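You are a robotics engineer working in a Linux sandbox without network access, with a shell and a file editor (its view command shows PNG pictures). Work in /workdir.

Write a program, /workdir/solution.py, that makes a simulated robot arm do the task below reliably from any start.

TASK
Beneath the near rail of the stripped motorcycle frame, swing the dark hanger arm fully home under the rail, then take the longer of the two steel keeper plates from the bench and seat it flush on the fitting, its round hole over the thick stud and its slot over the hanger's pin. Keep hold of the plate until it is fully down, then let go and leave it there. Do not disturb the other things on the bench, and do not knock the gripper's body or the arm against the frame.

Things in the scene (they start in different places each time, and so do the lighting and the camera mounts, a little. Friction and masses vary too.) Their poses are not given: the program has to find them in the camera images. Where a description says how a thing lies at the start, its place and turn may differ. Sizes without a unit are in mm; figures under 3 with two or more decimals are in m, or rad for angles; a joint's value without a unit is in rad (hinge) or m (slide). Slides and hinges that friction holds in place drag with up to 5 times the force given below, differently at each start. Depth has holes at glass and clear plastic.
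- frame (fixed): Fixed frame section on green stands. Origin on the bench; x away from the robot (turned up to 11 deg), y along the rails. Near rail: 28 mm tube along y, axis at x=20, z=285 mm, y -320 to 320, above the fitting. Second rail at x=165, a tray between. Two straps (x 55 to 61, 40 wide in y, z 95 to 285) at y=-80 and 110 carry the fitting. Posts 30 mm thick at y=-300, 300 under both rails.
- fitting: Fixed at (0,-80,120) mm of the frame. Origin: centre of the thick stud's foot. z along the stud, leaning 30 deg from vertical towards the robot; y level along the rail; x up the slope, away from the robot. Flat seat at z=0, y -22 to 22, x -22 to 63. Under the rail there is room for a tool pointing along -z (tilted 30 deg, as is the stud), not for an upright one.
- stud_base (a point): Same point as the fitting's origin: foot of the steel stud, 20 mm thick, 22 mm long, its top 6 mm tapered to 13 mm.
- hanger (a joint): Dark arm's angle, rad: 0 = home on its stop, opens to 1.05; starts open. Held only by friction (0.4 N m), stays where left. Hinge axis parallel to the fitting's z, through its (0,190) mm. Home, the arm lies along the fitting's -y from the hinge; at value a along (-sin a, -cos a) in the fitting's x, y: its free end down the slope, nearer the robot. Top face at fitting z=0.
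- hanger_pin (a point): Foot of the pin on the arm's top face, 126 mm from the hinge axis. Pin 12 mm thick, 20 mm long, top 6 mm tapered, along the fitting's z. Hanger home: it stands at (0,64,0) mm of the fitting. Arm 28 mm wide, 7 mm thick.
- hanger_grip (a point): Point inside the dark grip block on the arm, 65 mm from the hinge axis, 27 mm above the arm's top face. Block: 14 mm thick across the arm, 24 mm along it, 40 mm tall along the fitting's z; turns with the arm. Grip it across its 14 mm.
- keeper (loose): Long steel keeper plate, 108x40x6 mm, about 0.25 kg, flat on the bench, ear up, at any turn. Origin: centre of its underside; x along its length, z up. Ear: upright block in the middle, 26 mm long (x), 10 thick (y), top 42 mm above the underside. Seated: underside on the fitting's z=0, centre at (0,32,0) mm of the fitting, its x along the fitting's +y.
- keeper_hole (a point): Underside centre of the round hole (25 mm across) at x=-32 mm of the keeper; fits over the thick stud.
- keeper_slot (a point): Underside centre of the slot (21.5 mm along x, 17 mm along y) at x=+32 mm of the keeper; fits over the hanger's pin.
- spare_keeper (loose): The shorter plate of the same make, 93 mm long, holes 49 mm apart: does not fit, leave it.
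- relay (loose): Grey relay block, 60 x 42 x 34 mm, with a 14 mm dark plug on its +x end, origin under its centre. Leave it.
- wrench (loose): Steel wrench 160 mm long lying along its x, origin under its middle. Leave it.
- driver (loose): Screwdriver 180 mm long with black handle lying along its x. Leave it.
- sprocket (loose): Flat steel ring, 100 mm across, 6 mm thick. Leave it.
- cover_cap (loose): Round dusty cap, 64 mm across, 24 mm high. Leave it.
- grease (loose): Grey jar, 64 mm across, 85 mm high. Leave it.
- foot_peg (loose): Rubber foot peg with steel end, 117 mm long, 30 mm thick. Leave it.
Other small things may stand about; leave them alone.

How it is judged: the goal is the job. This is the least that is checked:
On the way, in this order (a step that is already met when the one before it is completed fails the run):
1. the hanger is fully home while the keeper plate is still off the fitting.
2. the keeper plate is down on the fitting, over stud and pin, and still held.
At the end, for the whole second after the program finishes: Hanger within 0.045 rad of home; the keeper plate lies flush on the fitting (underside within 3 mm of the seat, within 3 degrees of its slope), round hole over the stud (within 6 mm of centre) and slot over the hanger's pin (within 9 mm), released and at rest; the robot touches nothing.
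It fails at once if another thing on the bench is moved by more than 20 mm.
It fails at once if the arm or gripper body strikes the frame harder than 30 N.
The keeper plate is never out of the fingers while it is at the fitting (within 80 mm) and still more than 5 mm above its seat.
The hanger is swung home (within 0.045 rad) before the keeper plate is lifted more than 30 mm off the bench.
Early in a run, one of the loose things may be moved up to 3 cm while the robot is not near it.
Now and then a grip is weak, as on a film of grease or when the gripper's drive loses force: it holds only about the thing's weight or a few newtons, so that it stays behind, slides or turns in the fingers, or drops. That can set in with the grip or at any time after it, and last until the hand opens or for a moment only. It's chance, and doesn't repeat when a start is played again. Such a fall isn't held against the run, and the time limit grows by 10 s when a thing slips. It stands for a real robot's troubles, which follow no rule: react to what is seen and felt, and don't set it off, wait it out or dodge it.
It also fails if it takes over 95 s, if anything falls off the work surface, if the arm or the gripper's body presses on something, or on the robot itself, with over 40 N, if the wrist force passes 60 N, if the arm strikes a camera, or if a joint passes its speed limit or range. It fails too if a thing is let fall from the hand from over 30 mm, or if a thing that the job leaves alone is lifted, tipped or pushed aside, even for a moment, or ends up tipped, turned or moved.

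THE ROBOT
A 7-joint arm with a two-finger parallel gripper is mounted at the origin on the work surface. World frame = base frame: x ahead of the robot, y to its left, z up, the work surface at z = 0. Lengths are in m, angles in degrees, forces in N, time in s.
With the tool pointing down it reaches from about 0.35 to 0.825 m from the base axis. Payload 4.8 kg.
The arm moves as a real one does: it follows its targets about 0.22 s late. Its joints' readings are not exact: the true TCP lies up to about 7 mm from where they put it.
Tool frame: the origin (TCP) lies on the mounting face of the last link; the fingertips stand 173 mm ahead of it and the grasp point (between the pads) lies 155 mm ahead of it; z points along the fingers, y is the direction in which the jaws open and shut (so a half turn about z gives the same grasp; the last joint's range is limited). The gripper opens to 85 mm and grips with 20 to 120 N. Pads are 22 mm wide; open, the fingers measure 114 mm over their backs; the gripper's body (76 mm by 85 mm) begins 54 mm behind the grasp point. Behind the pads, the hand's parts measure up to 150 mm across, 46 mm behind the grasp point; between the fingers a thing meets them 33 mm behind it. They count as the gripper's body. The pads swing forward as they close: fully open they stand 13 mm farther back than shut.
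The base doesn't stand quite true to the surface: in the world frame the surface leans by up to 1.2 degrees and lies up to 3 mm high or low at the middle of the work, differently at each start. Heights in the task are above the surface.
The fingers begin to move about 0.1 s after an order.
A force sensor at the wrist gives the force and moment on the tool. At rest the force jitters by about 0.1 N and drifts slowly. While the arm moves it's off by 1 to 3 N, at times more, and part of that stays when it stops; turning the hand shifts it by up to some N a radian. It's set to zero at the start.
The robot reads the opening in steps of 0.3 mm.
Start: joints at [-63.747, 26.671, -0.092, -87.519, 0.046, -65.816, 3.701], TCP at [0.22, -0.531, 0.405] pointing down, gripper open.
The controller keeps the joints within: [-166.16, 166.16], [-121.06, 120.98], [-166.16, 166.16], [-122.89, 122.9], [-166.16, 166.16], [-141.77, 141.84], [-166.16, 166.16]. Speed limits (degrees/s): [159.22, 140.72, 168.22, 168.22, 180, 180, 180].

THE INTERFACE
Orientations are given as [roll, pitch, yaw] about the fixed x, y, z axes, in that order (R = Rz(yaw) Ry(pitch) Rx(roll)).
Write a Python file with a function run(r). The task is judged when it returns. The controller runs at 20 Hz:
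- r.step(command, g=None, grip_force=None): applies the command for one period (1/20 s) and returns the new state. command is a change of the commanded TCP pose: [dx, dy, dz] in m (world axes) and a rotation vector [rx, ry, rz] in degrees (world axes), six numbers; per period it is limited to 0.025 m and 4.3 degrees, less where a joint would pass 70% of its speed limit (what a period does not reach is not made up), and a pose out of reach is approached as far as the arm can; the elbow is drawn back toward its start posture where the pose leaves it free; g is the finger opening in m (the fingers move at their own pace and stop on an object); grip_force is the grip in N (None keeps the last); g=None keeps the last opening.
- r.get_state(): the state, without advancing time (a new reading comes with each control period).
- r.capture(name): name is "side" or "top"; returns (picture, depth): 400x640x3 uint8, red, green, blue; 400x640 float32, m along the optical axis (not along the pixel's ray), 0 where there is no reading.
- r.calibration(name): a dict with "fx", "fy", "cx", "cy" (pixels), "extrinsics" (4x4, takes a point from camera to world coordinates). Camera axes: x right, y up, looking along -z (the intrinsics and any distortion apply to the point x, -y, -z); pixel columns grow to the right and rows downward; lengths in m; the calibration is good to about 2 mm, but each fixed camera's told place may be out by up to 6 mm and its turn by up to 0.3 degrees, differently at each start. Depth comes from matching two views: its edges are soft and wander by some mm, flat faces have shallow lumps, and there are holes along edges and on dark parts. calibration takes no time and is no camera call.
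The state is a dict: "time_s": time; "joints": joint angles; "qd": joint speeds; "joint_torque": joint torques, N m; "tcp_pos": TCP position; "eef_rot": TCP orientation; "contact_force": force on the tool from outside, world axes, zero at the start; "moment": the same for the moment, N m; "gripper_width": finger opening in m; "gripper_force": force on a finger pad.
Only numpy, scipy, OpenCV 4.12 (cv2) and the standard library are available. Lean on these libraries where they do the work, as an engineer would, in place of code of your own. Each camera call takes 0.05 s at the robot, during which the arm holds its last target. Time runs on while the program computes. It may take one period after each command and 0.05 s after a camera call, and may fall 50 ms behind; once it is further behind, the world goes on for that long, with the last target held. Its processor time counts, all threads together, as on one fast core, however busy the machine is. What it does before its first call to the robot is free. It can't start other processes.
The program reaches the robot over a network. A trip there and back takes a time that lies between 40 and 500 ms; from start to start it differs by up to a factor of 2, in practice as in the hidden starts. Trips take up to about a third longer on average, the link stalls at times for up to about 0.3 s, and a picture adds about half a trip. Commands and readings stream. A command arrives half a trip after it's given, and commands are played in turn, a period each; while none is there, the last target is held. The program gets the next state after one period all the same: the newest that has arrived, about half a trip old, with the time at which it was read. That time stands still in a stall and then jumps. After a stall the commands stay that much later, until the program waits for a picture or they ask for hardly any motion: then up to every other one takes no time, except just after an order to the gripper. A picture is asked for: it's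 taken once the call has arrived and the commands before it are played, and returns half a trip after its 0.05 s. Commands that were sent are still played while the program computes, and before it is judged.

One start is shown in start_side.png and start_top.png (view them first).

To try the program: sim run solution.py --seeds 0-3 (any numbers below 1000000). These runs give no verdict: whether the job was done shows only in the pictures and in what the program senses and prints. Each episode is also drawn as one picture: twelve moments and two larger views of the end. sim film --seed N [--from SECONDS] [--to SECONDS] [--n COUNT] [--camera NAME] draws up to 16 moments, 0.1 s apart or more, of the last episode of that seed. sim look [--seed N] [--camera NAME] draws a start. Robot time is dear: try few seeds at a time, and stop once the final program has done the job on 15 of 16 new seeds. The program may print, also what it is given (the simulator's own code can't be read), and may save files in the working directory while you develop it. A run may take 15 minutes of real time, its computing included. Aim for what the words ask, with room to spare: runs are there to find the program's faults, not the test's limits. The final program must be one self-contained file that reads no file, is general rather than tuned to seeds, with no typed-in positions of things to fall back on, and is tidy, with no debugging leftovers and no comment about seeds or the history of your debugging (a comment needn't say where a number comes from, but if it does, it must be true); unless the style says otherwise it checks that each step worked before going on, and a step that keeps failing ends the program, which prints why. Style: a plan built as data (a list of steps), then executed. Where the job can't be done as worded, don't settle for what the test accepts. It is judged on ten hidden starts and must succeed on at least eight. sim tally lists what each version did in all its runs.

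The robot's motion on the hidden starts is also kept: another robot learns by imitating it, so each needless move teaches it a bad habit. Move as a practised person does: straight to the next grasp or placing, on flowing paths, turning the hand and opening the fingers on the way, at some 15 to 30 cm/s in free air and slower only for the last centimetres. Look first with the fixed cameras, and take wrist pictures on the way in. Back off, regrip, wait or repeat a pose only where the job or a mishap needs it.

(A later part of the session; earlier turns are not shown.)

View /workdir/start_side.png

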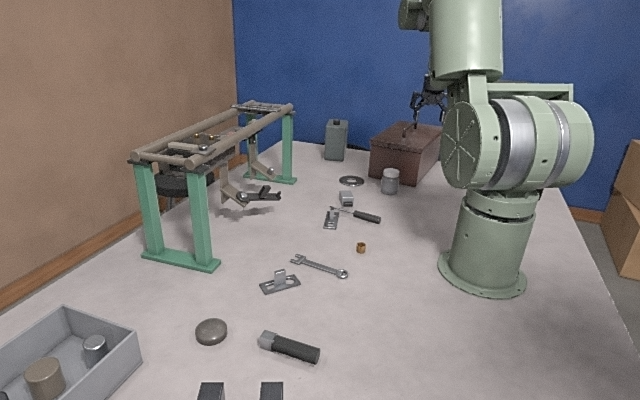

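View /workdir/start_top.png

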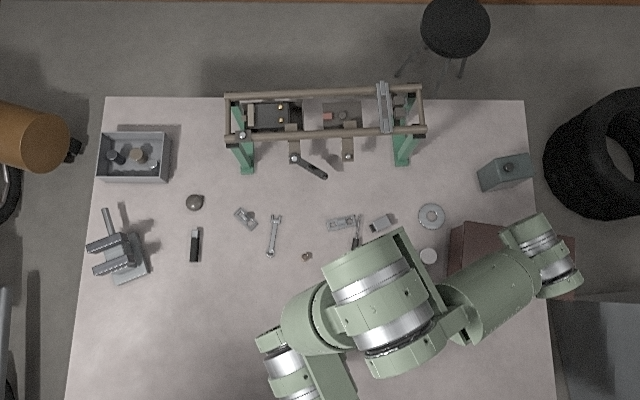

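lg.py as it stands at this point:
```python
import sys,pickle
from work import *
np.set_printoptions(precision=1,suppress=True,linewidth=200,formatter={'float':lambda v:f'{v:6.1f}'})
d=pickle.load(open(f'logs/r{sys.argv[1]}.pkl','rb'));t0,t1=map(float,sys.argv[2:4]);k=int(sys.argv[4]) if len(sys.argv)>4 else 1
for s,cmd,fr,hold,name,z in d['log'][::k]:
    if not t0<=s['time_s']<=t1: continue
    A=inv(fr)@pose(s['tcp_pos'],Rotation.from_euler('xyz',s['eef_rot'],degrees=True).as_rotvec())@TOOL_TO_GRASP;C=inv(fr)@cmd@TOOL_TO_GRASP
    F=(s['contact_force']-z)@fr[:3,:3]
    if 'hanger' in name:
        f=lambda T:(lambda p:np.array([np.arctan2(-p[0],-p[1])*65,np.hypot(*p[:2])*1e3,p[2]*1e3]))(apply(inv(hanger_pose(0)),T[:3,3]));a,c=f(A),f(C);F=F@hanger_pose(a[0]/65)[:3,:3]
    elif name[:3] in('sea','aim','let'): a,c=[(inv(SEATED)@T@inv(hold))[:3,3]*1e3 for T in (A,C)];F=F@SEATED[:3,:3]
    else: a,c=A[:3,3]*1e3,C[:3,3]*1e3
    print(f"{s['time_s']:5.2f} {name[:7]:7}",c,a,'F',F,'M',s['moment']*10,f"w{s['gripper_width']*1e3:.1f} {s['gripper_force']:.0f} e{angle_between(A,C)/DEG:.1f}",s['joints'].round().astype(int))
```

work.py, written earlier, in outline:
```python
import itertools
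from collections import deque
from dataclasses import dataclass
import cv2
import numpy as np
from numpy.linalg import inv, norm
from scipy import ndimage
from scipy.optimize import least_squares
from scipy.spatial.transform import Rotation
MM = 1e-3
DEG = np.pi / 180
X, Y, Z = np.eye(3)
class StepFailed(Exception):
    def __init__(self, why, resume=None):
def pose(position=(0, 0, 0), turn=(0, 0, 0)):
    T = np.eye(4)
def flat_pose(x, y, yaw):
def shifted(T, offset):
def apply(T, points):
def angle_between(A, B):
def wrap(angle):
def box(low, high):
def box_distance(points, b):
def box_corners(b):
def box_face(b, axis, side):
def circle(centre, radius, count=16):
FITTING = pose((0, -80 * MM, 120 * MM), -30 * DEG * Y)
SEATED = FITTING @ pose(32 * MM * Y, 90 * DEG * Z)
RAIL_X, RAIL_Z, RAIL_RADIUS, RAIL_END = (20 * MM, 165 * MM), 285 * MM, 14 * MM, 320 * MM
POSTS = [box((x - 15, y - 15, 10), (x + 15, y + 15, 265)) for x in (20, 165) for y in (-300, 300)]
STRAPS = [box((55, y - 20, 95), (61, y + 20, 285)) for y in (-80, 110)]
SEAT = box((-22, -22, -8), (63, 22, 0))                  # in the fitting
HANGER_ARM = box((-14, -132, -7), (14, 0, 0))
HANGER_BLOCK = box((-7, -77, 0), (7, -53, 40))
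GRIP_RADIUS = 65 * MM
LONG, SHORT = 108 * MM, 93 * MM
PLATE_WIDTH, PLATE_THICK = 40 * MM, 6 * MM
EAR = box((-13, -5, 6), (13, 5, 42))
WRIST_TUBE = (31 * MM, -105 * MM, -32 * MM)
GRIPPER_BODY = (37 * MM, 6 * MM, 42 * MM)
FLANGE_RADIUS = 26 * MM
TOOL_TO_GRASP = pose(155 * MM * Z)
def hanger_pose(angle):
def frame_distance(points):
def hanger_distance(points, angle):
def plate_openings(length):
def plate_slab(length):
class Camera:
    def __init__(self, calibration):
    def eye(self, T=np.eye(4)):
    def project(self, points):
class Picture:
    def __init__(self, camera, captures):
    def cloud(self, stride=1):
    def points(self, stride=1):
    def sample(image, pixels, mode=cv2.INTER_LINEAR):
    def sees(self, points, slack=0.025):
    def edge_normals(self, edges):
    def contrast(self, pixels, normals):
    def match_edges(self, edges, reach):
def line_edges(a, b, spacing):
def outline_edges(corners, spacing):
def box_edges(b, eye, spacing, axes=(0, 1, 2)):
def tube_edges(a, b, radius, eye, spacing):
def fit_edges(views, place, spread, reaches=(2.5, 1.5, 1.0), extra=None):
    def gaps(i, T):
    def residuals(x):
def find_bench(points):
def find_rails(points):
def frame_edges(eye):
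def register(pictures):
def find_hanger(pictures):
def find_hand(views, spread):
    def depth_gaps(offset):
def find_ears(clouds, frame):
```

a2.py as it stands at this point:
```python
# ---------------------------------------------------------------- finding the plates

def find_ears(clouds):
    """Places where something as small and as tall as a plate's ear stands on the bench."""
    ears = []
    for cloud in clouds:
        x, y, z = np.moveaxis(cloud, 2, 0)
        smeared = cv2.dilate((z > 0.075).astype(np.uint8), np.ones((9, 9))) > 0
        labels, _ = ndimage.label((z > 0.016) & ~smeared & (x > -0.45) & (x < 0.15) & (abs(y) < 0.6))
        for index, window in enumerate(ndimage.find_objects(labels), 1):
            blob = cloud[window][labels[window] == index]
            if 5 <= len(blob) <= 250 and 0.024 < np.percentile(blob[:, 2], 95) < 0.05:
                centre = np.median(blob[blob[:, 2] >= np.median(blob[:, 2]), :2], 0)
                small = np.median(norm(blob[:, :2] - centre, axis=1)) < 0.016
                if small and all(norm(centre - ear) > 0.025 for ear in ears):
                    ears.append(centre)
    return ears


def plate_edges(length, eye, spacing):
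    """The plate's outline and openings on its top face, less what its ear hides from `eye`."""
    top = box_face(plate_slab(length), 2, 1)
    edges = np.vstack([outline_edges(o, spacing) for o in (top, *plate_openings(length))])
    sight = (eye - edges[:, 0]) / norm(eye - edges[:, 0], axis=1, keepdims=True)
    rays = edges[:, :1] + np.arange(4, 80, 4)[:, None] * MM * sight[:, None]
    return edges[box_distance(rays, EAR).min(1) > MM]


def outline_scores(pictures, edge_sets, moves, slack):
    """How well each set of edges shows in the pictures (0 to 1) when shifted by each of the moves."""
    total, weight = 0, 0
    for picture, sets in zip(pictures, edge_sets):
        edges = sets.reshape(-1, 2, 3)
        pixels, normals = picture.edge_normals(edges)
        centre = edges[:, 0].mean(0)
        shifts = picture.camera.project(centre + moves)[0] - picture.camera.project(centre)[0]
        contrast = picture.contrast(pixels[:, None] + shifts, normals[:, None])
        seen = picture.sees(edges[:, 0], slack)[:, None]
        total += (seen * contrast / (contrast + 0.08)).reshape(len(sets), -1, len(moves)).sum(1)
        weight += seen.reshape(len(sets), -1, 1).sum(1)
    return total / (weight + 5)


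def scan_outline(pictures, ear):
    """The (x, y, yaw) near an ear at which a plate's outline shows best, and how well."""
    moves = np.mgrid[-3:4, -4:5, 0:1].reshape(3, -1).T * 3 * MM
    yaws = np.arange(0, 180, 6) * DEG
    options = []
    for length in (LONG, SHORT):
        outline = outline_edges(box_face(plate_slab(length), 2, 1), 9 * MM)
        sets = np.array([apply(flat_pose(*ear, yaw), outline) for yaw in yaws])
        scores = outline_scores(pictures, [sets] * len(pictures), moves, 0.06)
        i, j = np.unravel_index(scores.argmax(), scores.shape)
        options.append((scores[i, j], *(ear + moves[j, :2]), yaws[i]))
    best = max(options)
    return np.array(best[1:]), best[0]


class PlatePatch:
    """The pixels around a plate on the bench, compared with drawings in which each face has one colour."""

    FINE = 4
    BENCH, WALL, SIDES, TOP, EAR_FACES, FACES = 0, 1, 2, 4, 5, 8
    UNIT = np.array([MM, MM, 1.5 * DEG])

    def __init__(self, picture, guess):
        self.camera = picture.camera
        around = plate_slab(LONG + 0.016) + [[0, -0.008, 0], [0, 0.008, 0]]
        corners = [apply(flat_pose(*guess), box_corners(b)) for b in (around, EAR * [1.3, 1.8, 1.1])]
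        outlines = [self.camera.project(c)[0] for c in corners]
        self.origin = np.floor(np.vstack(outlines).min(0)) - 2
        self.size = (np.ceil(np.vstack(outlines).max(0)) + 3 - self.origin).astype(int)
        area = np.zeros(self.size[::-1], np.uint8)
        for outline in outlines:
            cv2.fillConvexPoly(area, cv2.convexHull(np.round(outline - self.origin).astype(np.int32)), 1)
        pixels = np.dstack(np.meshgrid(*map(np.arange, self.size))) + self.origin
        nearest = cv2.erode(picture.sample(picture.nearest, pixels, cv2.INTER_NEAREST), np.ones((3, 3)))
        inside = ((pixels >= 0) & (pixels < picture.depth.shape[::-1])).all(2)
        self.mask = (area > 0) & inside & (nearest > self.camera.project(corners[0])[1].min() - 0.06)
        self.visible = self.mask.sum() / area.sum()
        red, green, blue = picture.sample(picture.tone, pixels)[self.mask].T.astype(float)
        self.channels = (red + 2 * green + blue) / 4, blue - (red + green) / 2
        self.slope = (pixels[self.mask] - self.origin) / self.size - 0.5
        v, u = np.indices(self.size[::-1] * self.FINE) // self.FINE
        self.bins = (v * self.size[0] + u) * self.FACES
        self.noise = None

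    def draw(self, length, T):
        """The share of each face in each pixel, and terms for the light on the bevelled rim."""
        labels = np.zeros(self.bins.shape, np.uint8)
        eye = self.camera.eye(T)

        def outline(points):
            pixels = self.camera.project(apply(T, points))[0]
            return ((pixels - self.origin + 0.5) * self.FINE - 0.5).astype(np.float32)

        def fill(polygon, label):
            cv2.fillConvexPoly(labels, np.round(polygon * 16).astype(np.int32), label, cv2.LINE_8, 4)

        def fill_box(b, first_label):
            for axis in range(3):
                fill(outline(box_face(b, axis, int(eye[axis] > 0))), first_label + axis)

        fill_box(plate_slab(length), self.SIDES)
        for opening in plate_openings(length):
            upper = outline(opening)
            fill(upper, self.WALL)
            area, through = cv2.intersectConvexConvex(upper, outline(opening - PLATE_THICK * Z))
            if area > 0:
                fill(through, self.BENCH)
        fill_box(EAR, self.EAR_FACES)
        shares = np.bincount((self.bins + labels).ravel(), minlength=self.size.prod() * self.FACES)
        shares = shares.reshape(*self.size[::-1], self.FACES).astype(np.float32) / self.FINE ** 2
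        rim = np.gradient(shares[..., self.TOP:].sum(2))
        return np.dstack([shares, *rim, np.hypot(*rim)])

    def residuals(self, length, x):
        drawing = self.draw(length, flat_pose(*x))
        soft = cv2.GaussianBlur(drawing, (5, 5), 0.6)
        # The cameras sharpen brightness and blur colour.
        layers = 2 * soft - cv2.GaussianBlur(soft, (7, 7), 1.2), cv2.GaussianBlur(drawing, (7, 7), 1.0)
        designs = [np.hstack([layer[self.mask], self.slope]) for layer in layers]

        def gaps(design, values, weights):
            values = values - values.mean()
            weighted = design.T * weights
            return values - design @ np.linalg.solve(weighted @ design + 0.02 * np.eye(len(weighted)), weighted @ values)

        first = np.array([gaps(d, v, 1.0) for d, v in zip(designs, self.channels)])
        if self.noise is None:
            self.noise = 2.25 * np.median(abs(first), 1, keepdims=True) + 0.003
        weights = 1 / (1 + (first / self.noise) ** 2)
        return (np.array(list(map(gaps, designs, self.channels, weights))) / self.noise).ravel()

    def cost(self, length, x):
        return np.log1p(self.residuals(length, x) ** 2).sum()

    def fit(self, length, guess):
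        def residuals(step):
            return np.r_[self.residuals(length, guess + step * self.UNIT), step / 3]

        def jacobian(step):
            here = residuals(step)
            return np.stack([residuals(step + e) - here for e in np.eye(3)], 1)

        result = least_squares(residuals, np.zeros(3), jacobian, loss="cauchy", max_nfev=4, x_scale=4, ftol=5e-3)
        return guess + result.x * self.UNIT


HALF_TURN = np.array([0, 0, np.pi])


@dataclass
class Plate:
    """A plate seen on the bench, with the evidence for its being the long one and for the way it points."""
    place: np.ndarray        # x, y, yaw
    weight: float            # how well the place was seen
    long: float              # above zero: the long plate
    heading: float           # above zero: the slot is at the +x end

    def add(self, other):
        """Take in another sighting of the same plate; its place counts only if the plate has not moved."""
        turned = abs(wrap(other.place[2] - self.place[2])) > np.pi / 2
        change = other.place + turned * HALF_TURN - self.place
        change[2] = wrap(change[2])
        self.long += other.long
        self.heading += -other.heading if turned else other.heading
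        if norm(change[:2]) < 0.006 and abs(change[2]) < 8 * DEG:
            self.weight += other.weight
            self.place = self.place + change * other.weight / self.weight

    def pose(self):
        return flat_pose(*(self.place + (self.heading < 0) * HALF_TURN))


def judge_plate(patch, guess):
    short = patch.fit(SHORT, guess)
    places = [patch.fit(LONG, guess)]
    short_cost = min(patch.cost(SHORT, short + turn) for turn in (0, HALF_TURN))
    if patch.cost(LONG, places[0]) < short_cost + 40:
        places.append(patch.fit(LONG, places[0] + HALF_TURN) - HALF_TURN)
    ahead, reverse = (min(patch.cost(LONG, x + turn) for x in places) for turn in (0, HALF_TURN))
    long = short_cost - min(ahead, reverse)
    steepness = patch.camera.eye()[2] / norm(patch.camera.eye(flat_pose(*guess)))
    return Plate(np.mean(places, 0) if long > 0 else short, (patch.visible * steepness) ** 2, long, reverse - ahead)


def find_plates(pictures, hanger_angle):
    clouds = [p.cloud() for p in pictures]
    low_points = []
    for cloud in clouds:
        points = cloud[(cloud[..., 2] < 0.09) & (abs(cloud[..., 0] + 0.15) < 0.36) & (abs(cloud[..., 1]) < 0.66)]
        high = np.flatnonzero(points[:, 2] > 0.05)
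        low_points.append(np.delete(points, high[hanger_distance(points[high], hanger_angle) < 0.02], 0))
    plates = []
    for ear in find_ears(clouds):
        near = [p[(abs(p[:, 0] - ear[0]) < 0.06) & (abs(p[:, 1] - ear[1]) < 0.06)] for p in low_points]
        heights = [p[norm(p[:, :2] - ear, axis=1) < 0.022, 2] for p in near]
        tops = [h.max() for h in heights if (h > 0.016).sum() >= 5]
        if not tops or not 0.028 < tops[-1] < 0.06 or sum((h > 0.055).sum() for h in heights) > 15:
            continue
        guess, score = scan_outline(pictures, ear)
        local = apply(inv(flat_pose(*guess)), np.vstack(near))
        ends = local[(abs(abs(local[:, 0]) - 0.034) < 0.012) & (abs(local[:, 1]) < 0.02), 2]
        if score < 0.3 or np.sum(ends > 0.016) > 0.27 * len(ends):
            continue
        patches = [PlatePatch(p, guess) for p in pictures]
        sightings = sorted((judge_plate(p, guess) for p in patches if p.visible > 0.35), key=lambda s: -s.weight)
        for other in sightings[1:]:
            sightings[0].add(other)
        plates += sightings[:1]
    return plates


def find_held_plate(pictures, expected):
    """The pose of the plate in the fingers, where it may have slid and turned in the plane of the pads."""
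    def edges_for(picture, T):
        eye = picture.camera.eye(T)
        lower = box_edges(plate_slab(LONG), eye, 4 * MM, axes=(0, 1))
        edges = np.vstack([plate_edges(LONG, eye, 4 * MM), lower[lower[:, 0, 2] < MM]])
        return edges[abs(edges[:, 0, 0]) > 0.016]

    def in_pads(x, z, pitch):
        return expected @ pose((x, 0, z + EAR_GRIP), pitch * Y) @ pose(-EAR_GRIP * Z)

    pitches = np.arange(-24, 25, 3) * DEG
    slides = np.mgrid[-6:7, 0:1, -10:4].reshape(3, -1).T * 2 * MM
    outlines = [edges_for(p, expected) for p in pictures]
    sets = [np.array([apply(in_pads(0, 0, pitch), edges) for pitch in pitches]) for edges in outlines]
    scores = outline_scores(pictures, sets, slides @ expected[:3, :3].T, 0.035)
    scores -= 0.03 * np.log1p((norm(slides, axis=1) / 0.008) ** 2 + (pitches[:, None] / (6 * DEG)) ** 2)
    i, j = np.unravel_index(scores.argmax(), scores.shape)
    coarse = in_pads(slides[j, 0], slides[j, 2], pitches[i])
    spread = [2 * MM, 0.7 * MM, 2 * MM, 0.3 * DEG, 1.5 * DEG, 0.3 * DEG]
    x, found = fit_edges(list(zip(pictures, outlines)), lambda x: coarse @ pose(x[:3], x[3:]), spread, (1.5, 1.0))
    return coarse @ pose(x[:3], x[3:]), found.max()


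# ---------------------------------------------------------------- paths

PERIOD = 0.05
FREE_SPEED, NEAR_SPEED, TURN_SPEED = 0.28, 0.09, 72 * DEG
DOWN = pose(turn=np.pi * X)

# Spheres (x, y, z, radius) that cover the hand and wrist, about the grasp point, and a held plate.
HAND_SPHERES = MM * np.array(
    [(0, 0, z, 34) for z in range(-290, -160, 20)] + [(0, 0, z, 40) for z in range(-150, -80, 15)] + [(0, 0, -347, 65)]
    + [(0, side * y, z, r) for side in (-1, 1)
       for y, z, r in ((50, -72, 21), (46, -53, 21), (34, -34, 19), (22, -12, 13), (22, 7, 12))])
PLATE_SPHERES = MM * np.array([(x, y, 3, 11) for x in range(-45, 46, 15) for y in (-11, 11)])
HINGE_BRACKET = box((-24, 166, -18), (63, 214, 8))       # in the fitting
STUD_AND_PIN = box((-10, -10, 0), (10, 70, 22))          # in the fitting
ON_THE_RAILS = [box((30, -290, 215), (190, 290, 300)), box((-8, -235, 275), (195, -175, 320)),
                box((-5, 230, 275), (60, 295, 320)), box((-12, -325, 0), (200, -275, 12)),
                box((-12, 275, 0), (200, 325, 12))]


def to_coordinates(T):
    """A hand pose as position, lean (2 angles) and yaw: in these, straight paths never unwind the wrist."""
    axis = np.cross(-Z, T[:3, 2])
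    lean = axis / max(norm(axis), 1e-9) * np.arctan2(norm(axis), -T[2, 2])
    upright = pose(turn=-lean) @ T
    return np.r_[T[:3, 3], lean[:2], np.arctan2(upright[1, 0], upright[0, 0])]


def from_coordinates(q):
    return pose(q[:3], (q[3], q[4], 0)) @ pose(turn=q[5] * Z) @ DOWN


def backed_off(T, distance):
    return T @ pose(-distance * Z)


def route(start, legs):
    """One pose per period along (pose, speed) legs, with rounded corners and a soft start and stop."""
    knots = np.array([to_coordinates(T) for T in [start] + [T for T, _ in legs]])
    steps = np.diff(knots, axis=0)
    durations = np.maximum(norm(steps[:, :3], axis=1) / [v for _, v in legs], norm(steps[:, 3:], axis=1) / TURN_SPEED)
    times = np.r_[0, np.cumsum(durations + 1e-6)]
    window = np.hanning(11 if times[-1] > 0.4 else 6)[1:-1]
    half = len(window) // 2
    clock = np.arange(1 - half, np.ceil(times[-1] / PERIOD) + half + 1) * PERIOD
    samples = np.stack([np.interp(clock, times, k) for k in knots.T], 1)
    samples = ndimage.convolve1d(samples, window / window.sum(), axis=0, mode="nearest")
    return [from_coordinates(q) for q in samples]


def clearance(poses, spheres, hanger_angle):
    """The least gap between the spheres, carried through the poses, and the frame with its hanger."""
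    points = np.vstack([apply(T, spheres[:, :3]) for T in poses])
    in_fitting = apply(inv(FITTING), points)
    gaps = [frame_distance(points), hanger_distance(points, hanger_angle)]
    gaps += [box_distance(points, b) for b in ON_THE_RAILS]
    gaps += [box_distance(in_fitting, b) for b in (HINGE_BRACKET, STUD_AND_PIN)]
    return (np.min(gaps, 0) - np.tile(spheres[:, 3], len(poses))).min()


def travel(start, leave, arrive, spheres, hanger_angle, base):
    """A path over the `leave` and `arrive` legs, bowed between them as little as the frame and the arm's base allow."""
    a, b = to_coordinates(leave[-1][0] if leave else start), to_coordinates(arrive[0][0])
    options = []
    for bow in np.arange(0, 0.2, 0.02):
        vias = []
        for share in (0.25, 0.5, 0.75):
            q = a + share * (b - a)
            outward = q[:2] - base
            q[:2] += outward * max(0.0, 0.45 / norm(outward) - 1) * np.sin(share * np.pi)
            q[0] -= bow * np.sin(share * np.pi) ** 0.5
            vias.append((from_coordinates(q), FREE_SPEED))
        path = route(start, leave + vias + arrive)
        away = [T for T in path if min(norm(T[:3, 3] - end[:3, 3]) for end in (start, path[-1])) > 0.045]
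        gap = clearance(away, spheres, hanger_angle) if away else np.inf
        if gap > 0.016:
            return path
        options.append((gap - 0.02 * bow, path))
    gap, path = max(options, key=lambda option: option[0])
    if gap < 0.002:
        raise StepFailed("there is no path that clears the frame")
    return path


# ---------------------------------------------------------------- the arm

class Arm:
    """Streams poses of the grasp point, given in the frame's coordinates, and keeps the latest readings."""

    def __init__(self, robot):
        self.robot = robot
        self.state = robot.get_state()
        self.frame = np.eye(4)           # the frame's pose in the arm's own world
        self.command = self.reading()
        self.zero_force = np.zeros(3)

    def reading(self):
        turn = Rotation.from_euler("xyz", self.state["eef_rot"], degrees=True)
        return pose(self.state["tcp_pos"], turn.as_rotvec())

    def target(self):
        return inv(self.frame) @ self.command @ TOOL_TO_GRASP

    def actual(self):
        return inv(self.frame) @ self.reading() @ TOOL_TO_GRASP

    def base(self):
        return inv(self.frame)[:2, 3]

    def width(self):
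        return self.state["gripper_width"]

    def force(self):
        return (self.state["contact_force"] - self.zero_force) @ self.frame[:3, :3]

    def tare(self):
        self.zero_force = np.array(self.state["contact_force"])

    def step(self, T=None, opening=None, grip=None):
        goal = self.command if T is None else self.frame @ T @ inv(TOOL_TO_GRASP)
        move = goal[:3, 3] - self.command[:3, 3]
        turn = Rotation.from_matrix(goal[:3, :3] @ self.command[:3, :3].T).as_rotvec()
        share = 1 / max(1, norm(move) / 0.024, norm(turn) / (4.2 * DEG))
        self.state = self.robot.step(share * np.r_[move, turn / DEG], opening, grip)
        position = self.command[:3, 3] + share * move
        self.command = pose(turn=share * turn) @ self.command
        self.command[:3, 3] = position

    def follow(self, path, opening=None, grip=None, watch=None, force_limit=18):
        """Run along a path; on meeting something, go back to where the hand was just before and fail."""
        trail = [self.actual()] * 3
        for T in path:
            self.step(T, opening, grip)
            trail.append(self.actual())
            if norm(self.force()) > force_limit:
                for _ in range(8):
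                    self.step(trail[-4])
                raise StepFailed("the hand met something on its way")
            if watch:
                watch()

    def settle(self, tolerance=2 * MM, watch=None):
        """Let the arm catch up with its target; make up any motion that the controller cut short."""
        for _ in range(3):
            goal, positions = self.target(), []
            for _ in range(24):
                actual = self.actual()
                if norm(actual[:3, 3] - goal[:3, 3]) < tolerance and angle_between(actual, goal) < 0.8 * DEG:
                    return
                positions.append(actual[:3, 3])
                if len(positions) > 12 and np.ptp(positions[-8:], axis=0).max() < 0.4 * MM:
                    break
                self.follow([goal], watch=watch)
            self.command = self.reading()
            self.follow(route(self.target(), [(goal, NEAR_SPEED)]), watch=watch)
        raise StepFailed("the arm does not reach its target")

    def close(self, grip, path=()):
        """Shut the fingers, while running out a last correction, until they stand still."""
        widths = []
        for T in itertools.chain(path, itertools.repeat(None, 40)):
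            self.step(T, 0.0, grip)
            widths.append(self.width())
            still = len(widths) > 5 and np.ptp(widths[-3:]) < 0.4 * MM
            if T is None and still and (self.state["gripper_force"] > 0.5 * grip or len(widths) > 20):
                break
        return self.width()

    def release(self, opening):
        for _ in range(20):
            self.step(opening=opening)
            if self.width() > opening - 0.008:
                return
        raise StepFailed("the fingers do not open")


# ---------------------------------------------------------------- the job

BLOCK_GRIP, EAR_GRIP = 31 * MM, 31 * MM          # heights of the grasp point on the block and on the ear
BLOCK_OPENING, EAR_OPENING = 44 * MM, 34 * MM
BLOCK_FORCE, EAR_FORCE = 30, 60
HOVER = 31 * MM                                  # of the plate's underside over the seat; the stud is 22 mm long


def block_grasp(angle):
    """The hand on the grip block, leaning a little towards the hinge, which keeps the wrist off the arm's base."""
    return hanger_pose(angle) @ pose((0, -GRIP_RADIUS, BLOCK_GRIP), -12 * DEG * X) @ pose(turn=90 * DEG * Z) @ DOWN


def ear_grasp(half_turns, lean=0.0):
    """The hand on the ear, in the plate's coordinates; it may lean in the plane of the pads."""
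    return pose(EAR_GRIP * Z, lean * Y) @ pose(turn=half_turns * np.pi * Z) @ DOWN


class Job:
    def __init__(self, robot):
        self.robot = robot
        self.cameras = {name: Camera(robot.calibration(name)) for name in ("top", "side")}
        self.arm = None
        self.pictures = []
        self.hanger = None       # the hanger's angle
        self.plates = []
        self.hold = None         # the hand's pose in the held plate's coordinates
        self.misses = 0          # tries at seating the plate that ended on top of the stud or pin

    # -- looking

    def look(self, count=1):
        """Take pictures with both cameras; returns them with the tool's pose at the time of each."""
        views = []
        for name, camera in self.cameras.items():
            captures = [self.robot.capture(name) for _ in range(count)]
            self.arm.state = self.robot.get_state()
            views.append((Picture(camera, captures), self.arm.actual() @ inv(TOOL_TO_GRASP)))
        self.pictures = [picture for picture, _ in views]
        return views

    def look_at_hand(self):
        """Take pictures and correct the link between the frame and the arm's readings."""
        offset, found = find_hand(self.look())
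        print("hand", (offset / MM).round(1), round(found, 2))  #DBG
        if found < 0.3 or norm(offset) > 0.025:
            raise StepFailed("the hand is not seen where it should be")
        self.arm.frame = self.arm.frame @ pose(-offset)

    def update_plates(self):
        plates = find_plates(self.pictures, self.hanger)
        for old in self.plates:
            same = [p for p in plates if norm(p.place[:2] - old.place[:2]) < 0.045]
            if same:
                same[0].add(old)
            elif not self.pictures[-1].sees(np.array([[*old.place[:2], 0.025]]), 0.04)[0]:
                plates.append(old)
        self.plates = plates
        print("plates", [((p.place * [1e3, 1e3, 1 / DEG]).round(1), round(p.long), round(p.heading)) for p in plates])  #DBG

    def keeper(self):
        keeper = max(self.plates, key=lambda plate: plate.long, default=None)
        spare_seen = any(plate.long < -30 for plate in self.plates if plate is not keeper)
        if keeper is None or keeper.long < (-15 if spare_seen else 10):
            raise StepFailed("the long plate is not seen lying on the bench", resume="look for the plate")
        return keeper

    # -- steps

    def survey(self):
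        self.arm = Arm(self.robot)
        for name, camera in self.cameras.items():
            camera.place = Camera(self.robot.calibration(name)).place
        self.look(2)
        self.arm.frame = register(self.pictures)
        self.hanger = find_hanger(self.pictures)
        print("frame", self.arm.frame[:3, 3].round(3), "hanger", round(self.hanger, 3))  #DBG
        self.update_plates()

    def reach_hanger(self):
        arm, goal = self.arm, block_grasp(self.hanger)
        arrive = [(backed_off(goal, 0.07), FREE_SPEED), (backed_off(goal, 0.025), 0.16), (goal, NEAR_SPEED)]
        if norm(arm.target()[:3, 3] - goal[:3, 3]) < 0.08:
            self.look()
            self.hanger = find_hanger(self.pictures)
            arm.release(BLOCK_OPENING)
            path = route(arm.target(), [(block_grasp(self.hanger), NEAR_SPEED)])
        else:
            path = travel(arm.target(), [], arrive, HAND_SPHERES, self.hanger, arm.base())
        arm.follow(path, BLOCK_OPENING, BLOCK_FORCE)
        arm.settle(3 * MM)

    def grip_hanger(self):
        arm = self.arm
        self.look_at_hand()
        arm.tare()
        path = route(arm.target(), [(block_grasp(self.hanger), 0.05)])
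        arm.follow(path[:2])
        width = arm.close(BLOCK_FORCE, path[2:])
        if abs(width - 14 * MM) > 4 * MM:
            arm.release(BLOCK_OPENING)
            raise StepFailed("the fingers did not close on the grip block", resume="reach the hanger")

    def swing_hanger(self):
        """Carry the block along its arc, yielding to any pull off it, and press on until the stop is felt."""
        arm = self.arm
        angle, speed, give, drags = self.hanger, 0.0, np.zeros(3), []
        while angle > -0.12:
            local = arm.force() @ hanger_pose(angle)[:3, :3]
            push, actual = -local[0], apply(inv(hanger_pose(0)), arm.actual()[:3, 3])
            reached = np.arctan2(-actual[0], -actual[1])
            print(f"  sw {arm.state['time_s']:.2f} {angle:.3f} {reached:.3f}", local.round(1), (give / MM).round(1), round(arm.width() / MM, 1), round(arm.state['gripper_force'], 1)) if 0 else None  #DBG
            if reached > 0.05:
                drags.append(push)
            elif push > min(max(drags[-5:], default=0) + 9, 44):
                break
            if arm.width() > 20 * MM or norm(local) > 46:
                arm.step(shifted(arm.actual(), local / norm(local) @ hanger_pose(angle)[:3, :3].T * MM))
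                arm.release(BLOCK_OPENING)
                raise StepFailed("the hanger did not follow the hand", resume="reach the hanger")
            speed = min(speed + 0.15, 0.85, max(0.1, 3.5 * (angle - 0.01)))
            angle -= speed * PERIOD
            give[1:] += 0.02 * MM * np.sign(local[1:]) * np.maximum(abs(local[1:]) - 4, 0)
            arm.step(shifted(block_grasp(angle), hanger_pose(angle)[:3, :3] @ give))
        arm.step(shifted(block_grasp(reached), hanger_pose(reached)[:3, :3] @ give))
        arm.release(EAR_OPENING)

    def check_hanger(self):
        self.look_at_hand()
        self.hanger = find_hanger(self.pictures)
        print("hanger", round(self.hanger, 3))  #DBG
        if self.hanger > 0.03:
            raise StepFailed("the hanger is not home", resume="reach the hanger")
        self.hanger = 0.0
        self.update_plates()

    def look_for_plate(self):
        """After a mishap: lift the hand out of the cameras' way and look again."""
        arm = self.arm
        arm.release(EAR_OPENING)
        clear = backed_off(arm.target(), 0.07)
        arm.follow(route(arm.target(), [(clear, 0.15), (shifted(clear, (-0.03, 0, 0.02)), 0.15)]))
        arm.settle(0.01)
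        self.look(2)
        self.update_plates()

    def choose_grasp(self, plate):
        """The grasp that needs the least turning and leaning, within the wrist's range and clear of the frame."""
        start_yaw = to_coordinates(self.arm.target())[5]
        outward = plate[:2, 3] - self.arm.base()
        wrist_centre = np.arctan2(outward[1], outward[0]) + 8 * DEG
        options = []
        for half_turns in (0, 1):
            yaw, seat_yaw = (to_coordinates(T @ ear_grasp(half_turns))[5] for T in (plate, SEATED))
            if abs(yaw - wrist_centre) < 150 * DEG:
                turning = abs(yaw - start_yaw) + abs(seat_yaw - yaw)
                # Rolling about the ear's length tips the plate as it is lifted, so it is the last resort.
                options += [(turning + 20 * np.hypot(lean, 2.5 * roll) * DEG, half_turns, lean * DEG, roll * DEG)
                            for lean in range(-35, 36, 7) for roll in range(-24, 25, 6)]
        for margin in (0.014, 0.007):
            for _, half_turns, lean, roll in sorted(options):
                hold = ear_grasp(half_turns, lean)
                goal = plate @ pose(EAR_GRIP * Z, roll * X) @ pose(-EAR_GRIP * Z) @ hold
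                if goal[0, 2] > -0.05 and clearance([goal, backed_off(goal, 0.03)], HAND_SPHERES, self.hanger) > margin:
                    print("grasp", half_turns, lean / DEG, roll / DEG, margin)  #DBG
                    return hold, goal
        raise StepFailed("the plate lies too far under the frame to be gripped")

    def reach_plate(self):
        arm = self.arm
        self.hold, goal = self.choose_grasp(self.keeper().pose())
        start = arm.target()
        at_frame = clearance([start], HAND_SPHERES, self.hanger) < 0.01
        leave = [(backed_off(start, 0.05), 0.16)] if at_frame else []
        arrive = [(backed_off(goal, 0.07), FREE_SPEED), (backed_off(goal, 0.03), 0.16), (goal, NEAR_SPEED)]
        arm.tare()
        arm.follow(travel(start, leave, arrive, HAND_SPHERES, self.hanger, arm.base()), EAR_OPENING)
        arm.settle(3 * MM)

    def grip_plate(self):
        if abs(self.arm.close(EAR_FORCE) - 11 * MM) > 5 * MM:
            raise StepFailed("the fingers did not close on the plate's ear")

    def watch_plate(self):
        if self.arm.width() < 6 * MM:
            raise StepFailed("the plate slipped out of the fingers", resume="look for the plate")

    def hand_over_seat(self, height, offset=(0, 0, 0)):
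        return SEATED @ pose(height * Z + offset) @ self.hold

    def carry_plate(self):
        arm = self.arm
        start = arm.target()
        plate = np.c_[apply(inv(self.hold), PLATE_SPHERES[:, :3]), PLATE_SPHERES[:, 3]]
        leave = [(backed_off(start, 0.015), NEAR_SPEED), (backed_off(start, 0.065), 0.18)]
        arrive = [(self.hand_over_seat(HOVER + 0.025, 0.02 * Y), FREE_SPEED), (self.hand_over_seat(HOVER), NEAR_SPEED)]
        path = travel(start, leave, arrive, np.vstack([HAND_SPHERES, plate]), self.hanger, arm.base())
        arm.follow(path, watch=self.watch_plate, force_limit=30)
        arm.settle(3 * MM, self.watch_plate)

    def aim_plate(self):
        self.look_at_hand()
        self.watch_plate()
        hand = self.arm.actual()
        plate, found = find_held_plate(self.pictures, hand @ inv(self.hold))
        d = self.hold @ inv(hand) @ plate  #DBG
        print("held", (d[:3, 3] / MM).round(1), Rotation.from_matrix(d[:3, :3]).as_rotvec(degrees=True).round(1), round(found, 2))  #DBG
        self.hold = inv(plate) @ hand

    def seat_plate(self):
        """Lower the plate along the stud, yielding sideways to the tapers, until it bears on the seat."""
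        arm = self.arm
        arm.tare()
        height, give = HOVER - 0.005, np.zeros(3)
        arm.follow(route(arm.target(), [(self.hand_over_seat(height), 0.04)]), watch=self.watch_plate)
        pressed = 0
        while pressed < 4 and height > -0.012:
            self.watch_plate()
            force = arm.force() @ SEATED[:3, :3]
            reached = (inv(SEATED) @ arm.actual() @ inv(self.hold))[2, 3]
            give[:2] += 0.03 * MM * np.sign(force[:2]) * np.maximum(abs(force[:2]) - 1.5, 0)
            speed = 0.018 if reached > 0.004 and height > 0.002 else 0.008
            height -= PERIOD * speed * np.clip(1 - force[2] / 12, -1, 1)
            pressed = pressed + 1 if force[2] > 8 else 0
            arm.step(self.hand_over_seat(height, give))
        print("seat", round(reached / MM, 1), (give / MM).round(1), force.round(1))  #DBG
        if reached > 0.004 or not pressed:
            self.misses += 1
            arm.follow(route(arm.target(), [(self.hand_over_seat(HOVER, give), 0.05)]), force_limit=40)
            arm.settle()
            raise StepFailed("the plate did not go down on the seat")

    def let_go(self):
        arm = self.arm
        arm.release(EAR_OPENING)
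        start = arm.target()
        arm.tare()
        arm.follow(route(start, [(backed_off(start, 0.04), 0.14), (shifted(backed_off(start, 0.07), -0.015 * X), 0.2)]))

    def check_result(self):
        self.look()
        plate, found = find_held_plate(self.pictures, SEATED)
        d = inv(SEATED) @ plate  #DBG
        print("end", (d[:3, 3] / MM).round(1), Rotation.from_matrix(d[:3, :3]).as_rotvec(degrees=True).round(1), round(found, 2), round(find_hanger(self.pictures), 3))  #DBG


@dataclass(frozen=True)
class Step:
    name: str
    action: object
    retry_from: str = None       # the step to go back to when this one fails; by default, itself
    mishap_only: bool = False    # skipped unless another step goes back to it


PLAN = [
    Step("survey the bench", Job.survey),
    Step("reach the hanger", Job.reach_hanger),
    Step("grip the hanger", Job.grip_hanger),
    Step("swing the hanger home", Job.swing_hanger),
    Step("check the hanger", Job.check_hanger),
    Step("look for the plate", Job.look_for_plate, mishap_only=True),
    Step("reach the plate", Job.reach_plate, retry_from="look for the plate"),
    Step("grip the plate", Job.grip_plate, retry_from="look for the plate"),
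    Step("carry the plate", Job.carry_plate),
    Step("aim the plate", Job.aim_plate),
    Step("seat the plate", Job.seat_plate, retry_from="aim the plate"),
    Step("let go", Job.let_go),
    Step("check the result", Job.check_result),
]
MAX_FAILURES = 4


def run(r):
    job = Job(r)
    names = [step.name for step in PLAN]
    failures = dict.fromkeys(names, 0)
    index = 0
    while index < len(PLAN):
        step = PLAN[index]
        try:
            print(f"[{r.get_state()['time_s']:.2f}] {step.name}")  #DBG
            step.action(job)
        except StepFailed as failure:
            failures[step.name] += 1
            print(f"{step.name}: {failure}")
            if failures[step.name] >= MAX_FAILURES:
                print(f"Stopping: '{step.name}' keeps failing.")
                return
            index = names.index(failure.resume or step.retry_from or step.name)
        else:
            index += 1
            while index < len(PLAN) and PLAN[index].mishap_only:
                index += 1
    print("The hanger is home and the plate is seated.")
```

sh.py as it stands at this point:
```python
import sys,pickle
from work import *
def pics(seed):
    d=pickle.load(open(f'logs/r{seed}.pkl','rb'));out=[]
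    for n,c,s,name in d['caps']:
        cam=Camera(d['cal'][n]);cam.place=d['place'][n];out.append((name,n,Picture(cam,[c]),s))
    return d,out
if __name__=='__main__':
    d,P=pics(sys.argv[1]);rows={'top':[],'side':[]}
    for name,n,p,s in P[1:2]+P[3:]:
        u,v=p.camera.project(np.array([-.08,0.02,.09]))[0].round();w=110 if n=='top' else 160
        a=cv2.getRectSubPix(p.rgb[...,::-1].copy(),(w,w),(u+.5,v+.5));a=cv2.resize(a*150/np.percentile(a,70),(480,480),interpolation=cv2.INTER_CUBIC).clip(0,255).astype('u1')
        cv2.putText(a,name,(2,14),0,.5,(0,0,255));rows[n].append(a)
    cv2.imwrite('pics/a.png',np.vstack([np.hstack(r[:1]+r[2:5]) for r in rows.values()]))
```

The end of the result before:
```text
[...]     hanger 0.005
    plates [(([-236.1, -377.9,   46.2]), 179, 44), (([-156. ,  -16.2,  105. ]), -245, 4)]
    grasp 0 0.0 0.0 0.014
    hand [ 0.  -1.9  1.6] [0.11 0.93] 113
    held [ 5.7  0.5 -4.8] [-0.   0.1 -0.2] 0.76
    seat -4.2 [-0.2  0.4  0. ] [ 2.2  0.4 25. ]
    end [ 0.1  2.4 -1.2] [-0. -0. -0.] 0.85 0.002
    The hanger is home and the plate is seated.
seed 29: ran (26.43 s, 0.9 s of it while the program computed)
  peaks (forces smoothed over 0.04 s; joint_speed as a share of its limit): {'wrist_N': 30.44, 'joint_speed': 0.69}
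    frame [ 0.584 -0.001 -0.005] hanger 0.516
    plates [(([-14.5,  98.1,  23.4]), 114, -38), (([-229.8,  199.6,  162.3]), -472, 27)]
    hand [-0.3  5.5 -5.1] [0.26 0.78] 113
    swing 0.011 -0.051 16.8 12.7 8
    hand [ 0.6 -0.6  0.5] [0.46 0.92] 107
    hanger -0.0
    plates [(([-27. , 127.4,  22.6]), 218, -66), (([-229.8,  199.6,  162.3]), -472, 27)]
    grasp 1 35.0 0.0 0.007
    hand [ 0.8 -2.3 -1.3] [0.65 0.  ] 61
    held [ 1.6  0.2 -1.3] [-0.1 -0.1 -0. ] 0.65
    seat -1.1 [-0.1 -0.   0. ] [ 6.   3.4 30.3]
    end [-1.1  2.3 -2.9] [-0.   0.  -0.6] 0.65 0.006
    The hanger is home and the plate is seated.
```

```bash
cd /workdir; python3 lg.py 14 6.0 9.5 2 | cut -c1-130; cat > t10.py <<'E'
from sh import *
import work
np.set_printoptions(precision=1,suppress=True,linewidth=200)
def cases():
  for seed in (12,14,20,29,30,31,32,33,34,35,36,37,1023):
    d,P=pics(seed);ps=[(p,s) for name,n,p,s in P if name=='aim the plate'][:2]
    L=d['log'];k=[i for i,l in enumerate(L) if l[4] in('seat the plate','aim the plate')][0];fr=L[k][2];hold0=L[k-1][3]
    rd=lambda s:inv(fr)@pose(s['tcp_pos'],Rotation.from_euler('xyz',s['eef_rot'],degrees=True).as_rotvec())@TOOL_TO_GRASP
    hand=rd(ps[1][1]);exp=hand@inv(hold0)
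    last=[l for l in L if l[4]=='seat the plate'];fr=last[-1][2]
    true=inv(SEATED)@rd(last[-1][0])@inv(hold0)
    yield seed,[p for p,_ in ps],exp,-true[:3,3]*1e3
if __name__=='__main__':
  tiles=[]
  for seed,ps,exp,true in cases():
    T,f=find_held_plate(ps,exp);e=inv(exp)@T;T2,f2=find_held_plate(ps[1:],exp);e2=inv(exp)@T2
    print(seed,'touch',true,'both',e[:3,3]*1e3,round(f,2),'side',e2[:3,3]*1e3,round(f2,2))
    p=ps[1];u,v=p.camera.project(exp[:3,3])[0].round();w=48;S=8
    a=cv2.getRectSubPix(p.rgb[...,::-1].copy(),(w,w),(u-.5,v-.5));a=cv2.resize(a*170/np.percentile(a,80),None,fx=S,fy=S,interpolation=cv2.INTER_CUBIC).clip(0,255).astype('u1')
    for TT,col in ((T2,(0,0,255)),):
        E=np.vstack([plate_edges(LONG,p.camera.eye(TT),4*MM),box_edges(plate_slab(LONG),p.camera.eye(TT),4*MM)])
        for q in p.camera.project(apply(TT,E[:,0]))[0]: cv2.circle(a,tuple(((q-[u-w/2,v-w/2]+.5)*S).astype(int)),1,col,-1)
    cv2.putText(a,str(seed),(2,14),0,.5,(0,255,255));tiles.append(a)
  while len(tiles)%5: tiles.append(tiles[0]*0)
  cv2.imwrite('pics/a.png',np.vstack([np.hstack(tiles[k:k+5]) for k in range(0,len(tiles),5)]))
E
python3 t10.py
```

View /workdir/pics/a.png

```text
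 6.09 swing t [   5.9   68.0   31.0] [   9.2   67.8   31.3] F [ -12.6   11.8    2.4] M [  20.4   26.2    7.6] w16.7 6 e5.0 [  16  
 6.19 swing t [   4.4   68.0   31.0] [   7.1   67.9   31.3] F [ -11.6   11.7   -1.0] M [  20.2   26.2    7.4] w16.7 6 e4.1 [  16  
 6.29 swing t [   3.4   68.0   31.0] [   5.4   68.0   31.3] F [ -11.6   10.3   -2.6] M [  19.0   24.9    6.3] w16.7 5 e3.1 [  16  
 6.39 swing t [   2.6   68.0   31.0] [   4.2   68.1   31.3] F [ -10.3    9.0   -3.0] M [  17.2   22.8    5.0] w16.7 5 e2.1 [  16  
 6.49 swing t [   2.0   68.0   31.0] [   4.0   68.3   31.4] F [ -10.1    9.5   -2.0] M [  17.2   22.5    4.8] w16.7 5 e1.7 [  16  
 6.59 swing t [   1.3   68.0   31.0] [   4.1   68.3   31.4] F [  -9.7    8.7   -1.8] M [  16.3   21.6    4.6] w16.7 5 e1.6 [  16  
 6.69 swing t [   0.5   68.0   31.0] [   4.2   68.4   31.4] F [  -8.2    7.8   -2.2] M [  14.2   19.1    3.8] w16.7 4 e1.6 [  16  
 6.79 swing t [  -0.3   68.0   31.0] [   4.3   68.5   31.5] F [  -7.6    6.7   -2.6] M [  12.4   17.2    3.3] w16.7 3 e1.7 [  16  
 6.89 swing t [  -1.1   68.0   31.0] [   4.4   68.6   31.5] F [  -7.4    6.0   -1.5] M [  11.5   16.5    2.9] w16.7 3 e1.7 [  16  
 6.99 swing t [  -1.9   68.0   31.0] [   4.5   68.6   31.5] F [  -7.3    5.8   -0.8] M [  10.9   16.1    2.7] w16.7 3 e1.8 [  16  
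 7.09 swing t [  -2.8   68.0   31.0] [   4.5   68.6   31.5] F [ -10.7    7.6   -0.6] M [  14.0   22.1    3.2] w16.7 5 e1.8 [  16  
 7.19 swing t [  -3.6   68.0   31.0] [   4.1   68.7   31.6] F [ -10.5    7.8   -1.8] M [  14.8   22.6    3.6] w16.7 5 e1.9 [  16  
 7.29 swing t [  -4.3   68.0   31.0] [   3.1   68.7   31.6] F [ -10.0    8.0   -2.7] M [  14.8   22.3    3.7] w16.7 4 e1.8 [  16  
 7.39 swing t [  -4.7   68.0   31.0] [   2.4   68.7   31.6] F [ -10.3    7.9   -3.1] M [  14.5   22.5    3.5] w16.7 4 e1.5 [  16  
 7.49 swing t [  -5.1   68.0   31.0] [   2.0   68.8   31.6] F [ -10.0    8.3   -3.3] M [  15.3   22.5    4.0] w16.7 4 e1.3 [  16  
 7.59 swing t [  -5.5   68.0   31.0] [   1.6   68.8   31.6] F [ -10.4    8.7   -3.4] M [  15.2   22.5    4.0] w16.7 4 e1.1 [  16  
 7.62 swing t [  -5.8   68.0   31.0] [   1.5   68.9   31.7] F [ -10.6    7.9   -2.9] M [  14.0   22.7    3.2] w16.7 4 e1.3 [  16  
 7.79 swing t [  -5.9   68.0   31.0] [   1.2   69.0   31.7] F [ -13.3   10.7   -2.7] M [  18.6   28.2    4.8] w16.7 6 e1.0 [  16  
 7.89 swing t [  -6.3   68.0   31.0] [   1.2   69.0   31.7] F [ -14.7   11.2   -2.3] M [  19.1   31.3    4.4] w16.7 6 e1.0 [  16  
 7.99 swing t [  -6.6   68.0   31.0] [   1.2   69.0   31.7] F [ -16.3   14.1   -2.5] M [  23.4   34.9    6.2] w16.7 7 e1.0 [  16  
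 8.09 swing t [  -6.9   68.0   31.0] [   1.2   68.9   31.6] F [ -18.7    9.7    1.5] M [  15.2   38.5    0.4] w16.7 9 e1.1 [  16  
 8.19 swing t [  -7.2   68.0   31.0] [   1.2   68.9   31.6] F [ -20.4    9.6    3.0] M [  14.5   41.6   -0.7] w16.7 9 e1.1 [  16  
 8.29 swing t [  -7.6   68.0   31.0] [   1.2   68.8   31.6] F [ -22.6    7.2    6.1] M [  10.0   44.5   -4.0] w16.7 11 e1.1 [  16 
 8.39 swing t [  -7.9   68.0   31.0] [   1.2   68.7   31.5] F [ -24.7    5.5    8.5] M [   6.5   47.5   -6.9] w16.7 12 e1.1 [  16 
 8.49 swing t [  -8.2   68.0   31.0] [   1.2   68.6   31.5] F [ -26.0    3.7   11.0] M [   2.5   50.0   -9.9] w16.7 13 e1.1 [  16 
 8.59 swing t [  -8.5   68.0   31.0] [   1.2   68.7   31.4] F [ -27.4    6.9   15.2] M [   6.2   52.7   -8.5] w16.7 14 e1.2 [  16 
 8.69 swing t [  -8.9   68.0   31.0] [   1.2   68.7   31.3] F [ -28.6    9.1   23.2] M [   6.9   55.2   -9.1] w16.7 16 e1.2 [  16 
 8.79 swing t [  -9.2   68.0   31.0] [   1.2   68.7   31.3] F [ -29.9   10.8   29.8] M [   7.8   57.5   -9.7] w16.7 18 e1.2 [  16 
 8.89 swing t [  -9.5   68.0   31.0] [   1.2   68.7   31.2] F [ -31.1   12.7   36.5] M [   9.0   59.5  -10.3] w16.7 20 e1.3 [  16 
 8.99 swing t [  -4.8   67.9   31.0] [   1.2   68.7   31.1] F [ -31.6   13.0   38.3] M [   9.0   60.3  -10.6] w16.7 22 e3.6 [  16 
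 9.09 swing t [  -4.8   67.9   31.0] [  -1.5   68.8   31.1] F [  -0.8    0.4   -0.7] M [   0.8    4.0   -0.1] w24.8 0 e2.6 [  16  
12 touch [2.7 2.  2.1] both [4.4 1.2 1.9] 0.76 side [-0.8  0.7 -2.2] 0.7
14 touch [-2.1  0.3  0.8] both [ 2.3  0.2 -7.7] 0.77 side [ 2.   0.2 -8.1] 0.67
20 touch [ 5.9  0.5 -0.3] both [ 5.7  0.5 -4.8] 0.76 side [-0.5  0.3 -4.5] 0.69
29 touch [ 3.3 -0.3 -0.1] both [ 1.6  0.2 -1.3] 0.65 side [-3.6  0.1 -2.6] 0.67
30 touch [ 1.7  0.9 -0.5] both [ 2.4  0.4 -0.9] 0.86 side [ 3.5  0.4 -0.4] 0.71
31 touch [ 4.3 -1.4  1.5] both [ 3.7 -1.6 -0.3] 0.76 side [ 4.7 -0.4  2.4] 0.69
32 touch [-2.2  1.4 -3. ] both [-2.1  1.4 -5.9] 0.81 side [-4.1  0.5 -8.9] 0.73
33 touch [-0.7  1.3  0.1] both [-1.   1.9 -0.9] 0.7 side [-3.8  0.2 -4.6] 0.64
34 touch [1.4 0.3 1.3] both [ 1.5 -0.6  1. ] 0.69 side [14.9 -0.3  2.5] 0.75
35 touch [2.4 1.2 0.8] both [3.4 0.7 0.6] 0.73 side [1.8 0.8 0. ] 0.75
36 touch [5.5 2.6 2.8] both [5.5 1.2 3.7] 0.89 side [ 4.3 -0.4 -3.8] 0.78
37 touch [ 11.8  -1.6 -15.4] both [ 25.6   0.2 -11.9] 0.88 side [ 25.6   0.2 -11.9] 0.88
1023 touch [8.6 2.3 1.1] both [9.3 0.3 0.3] 0.79 side [ 9.4 -1.  -1.5] 0.65
```

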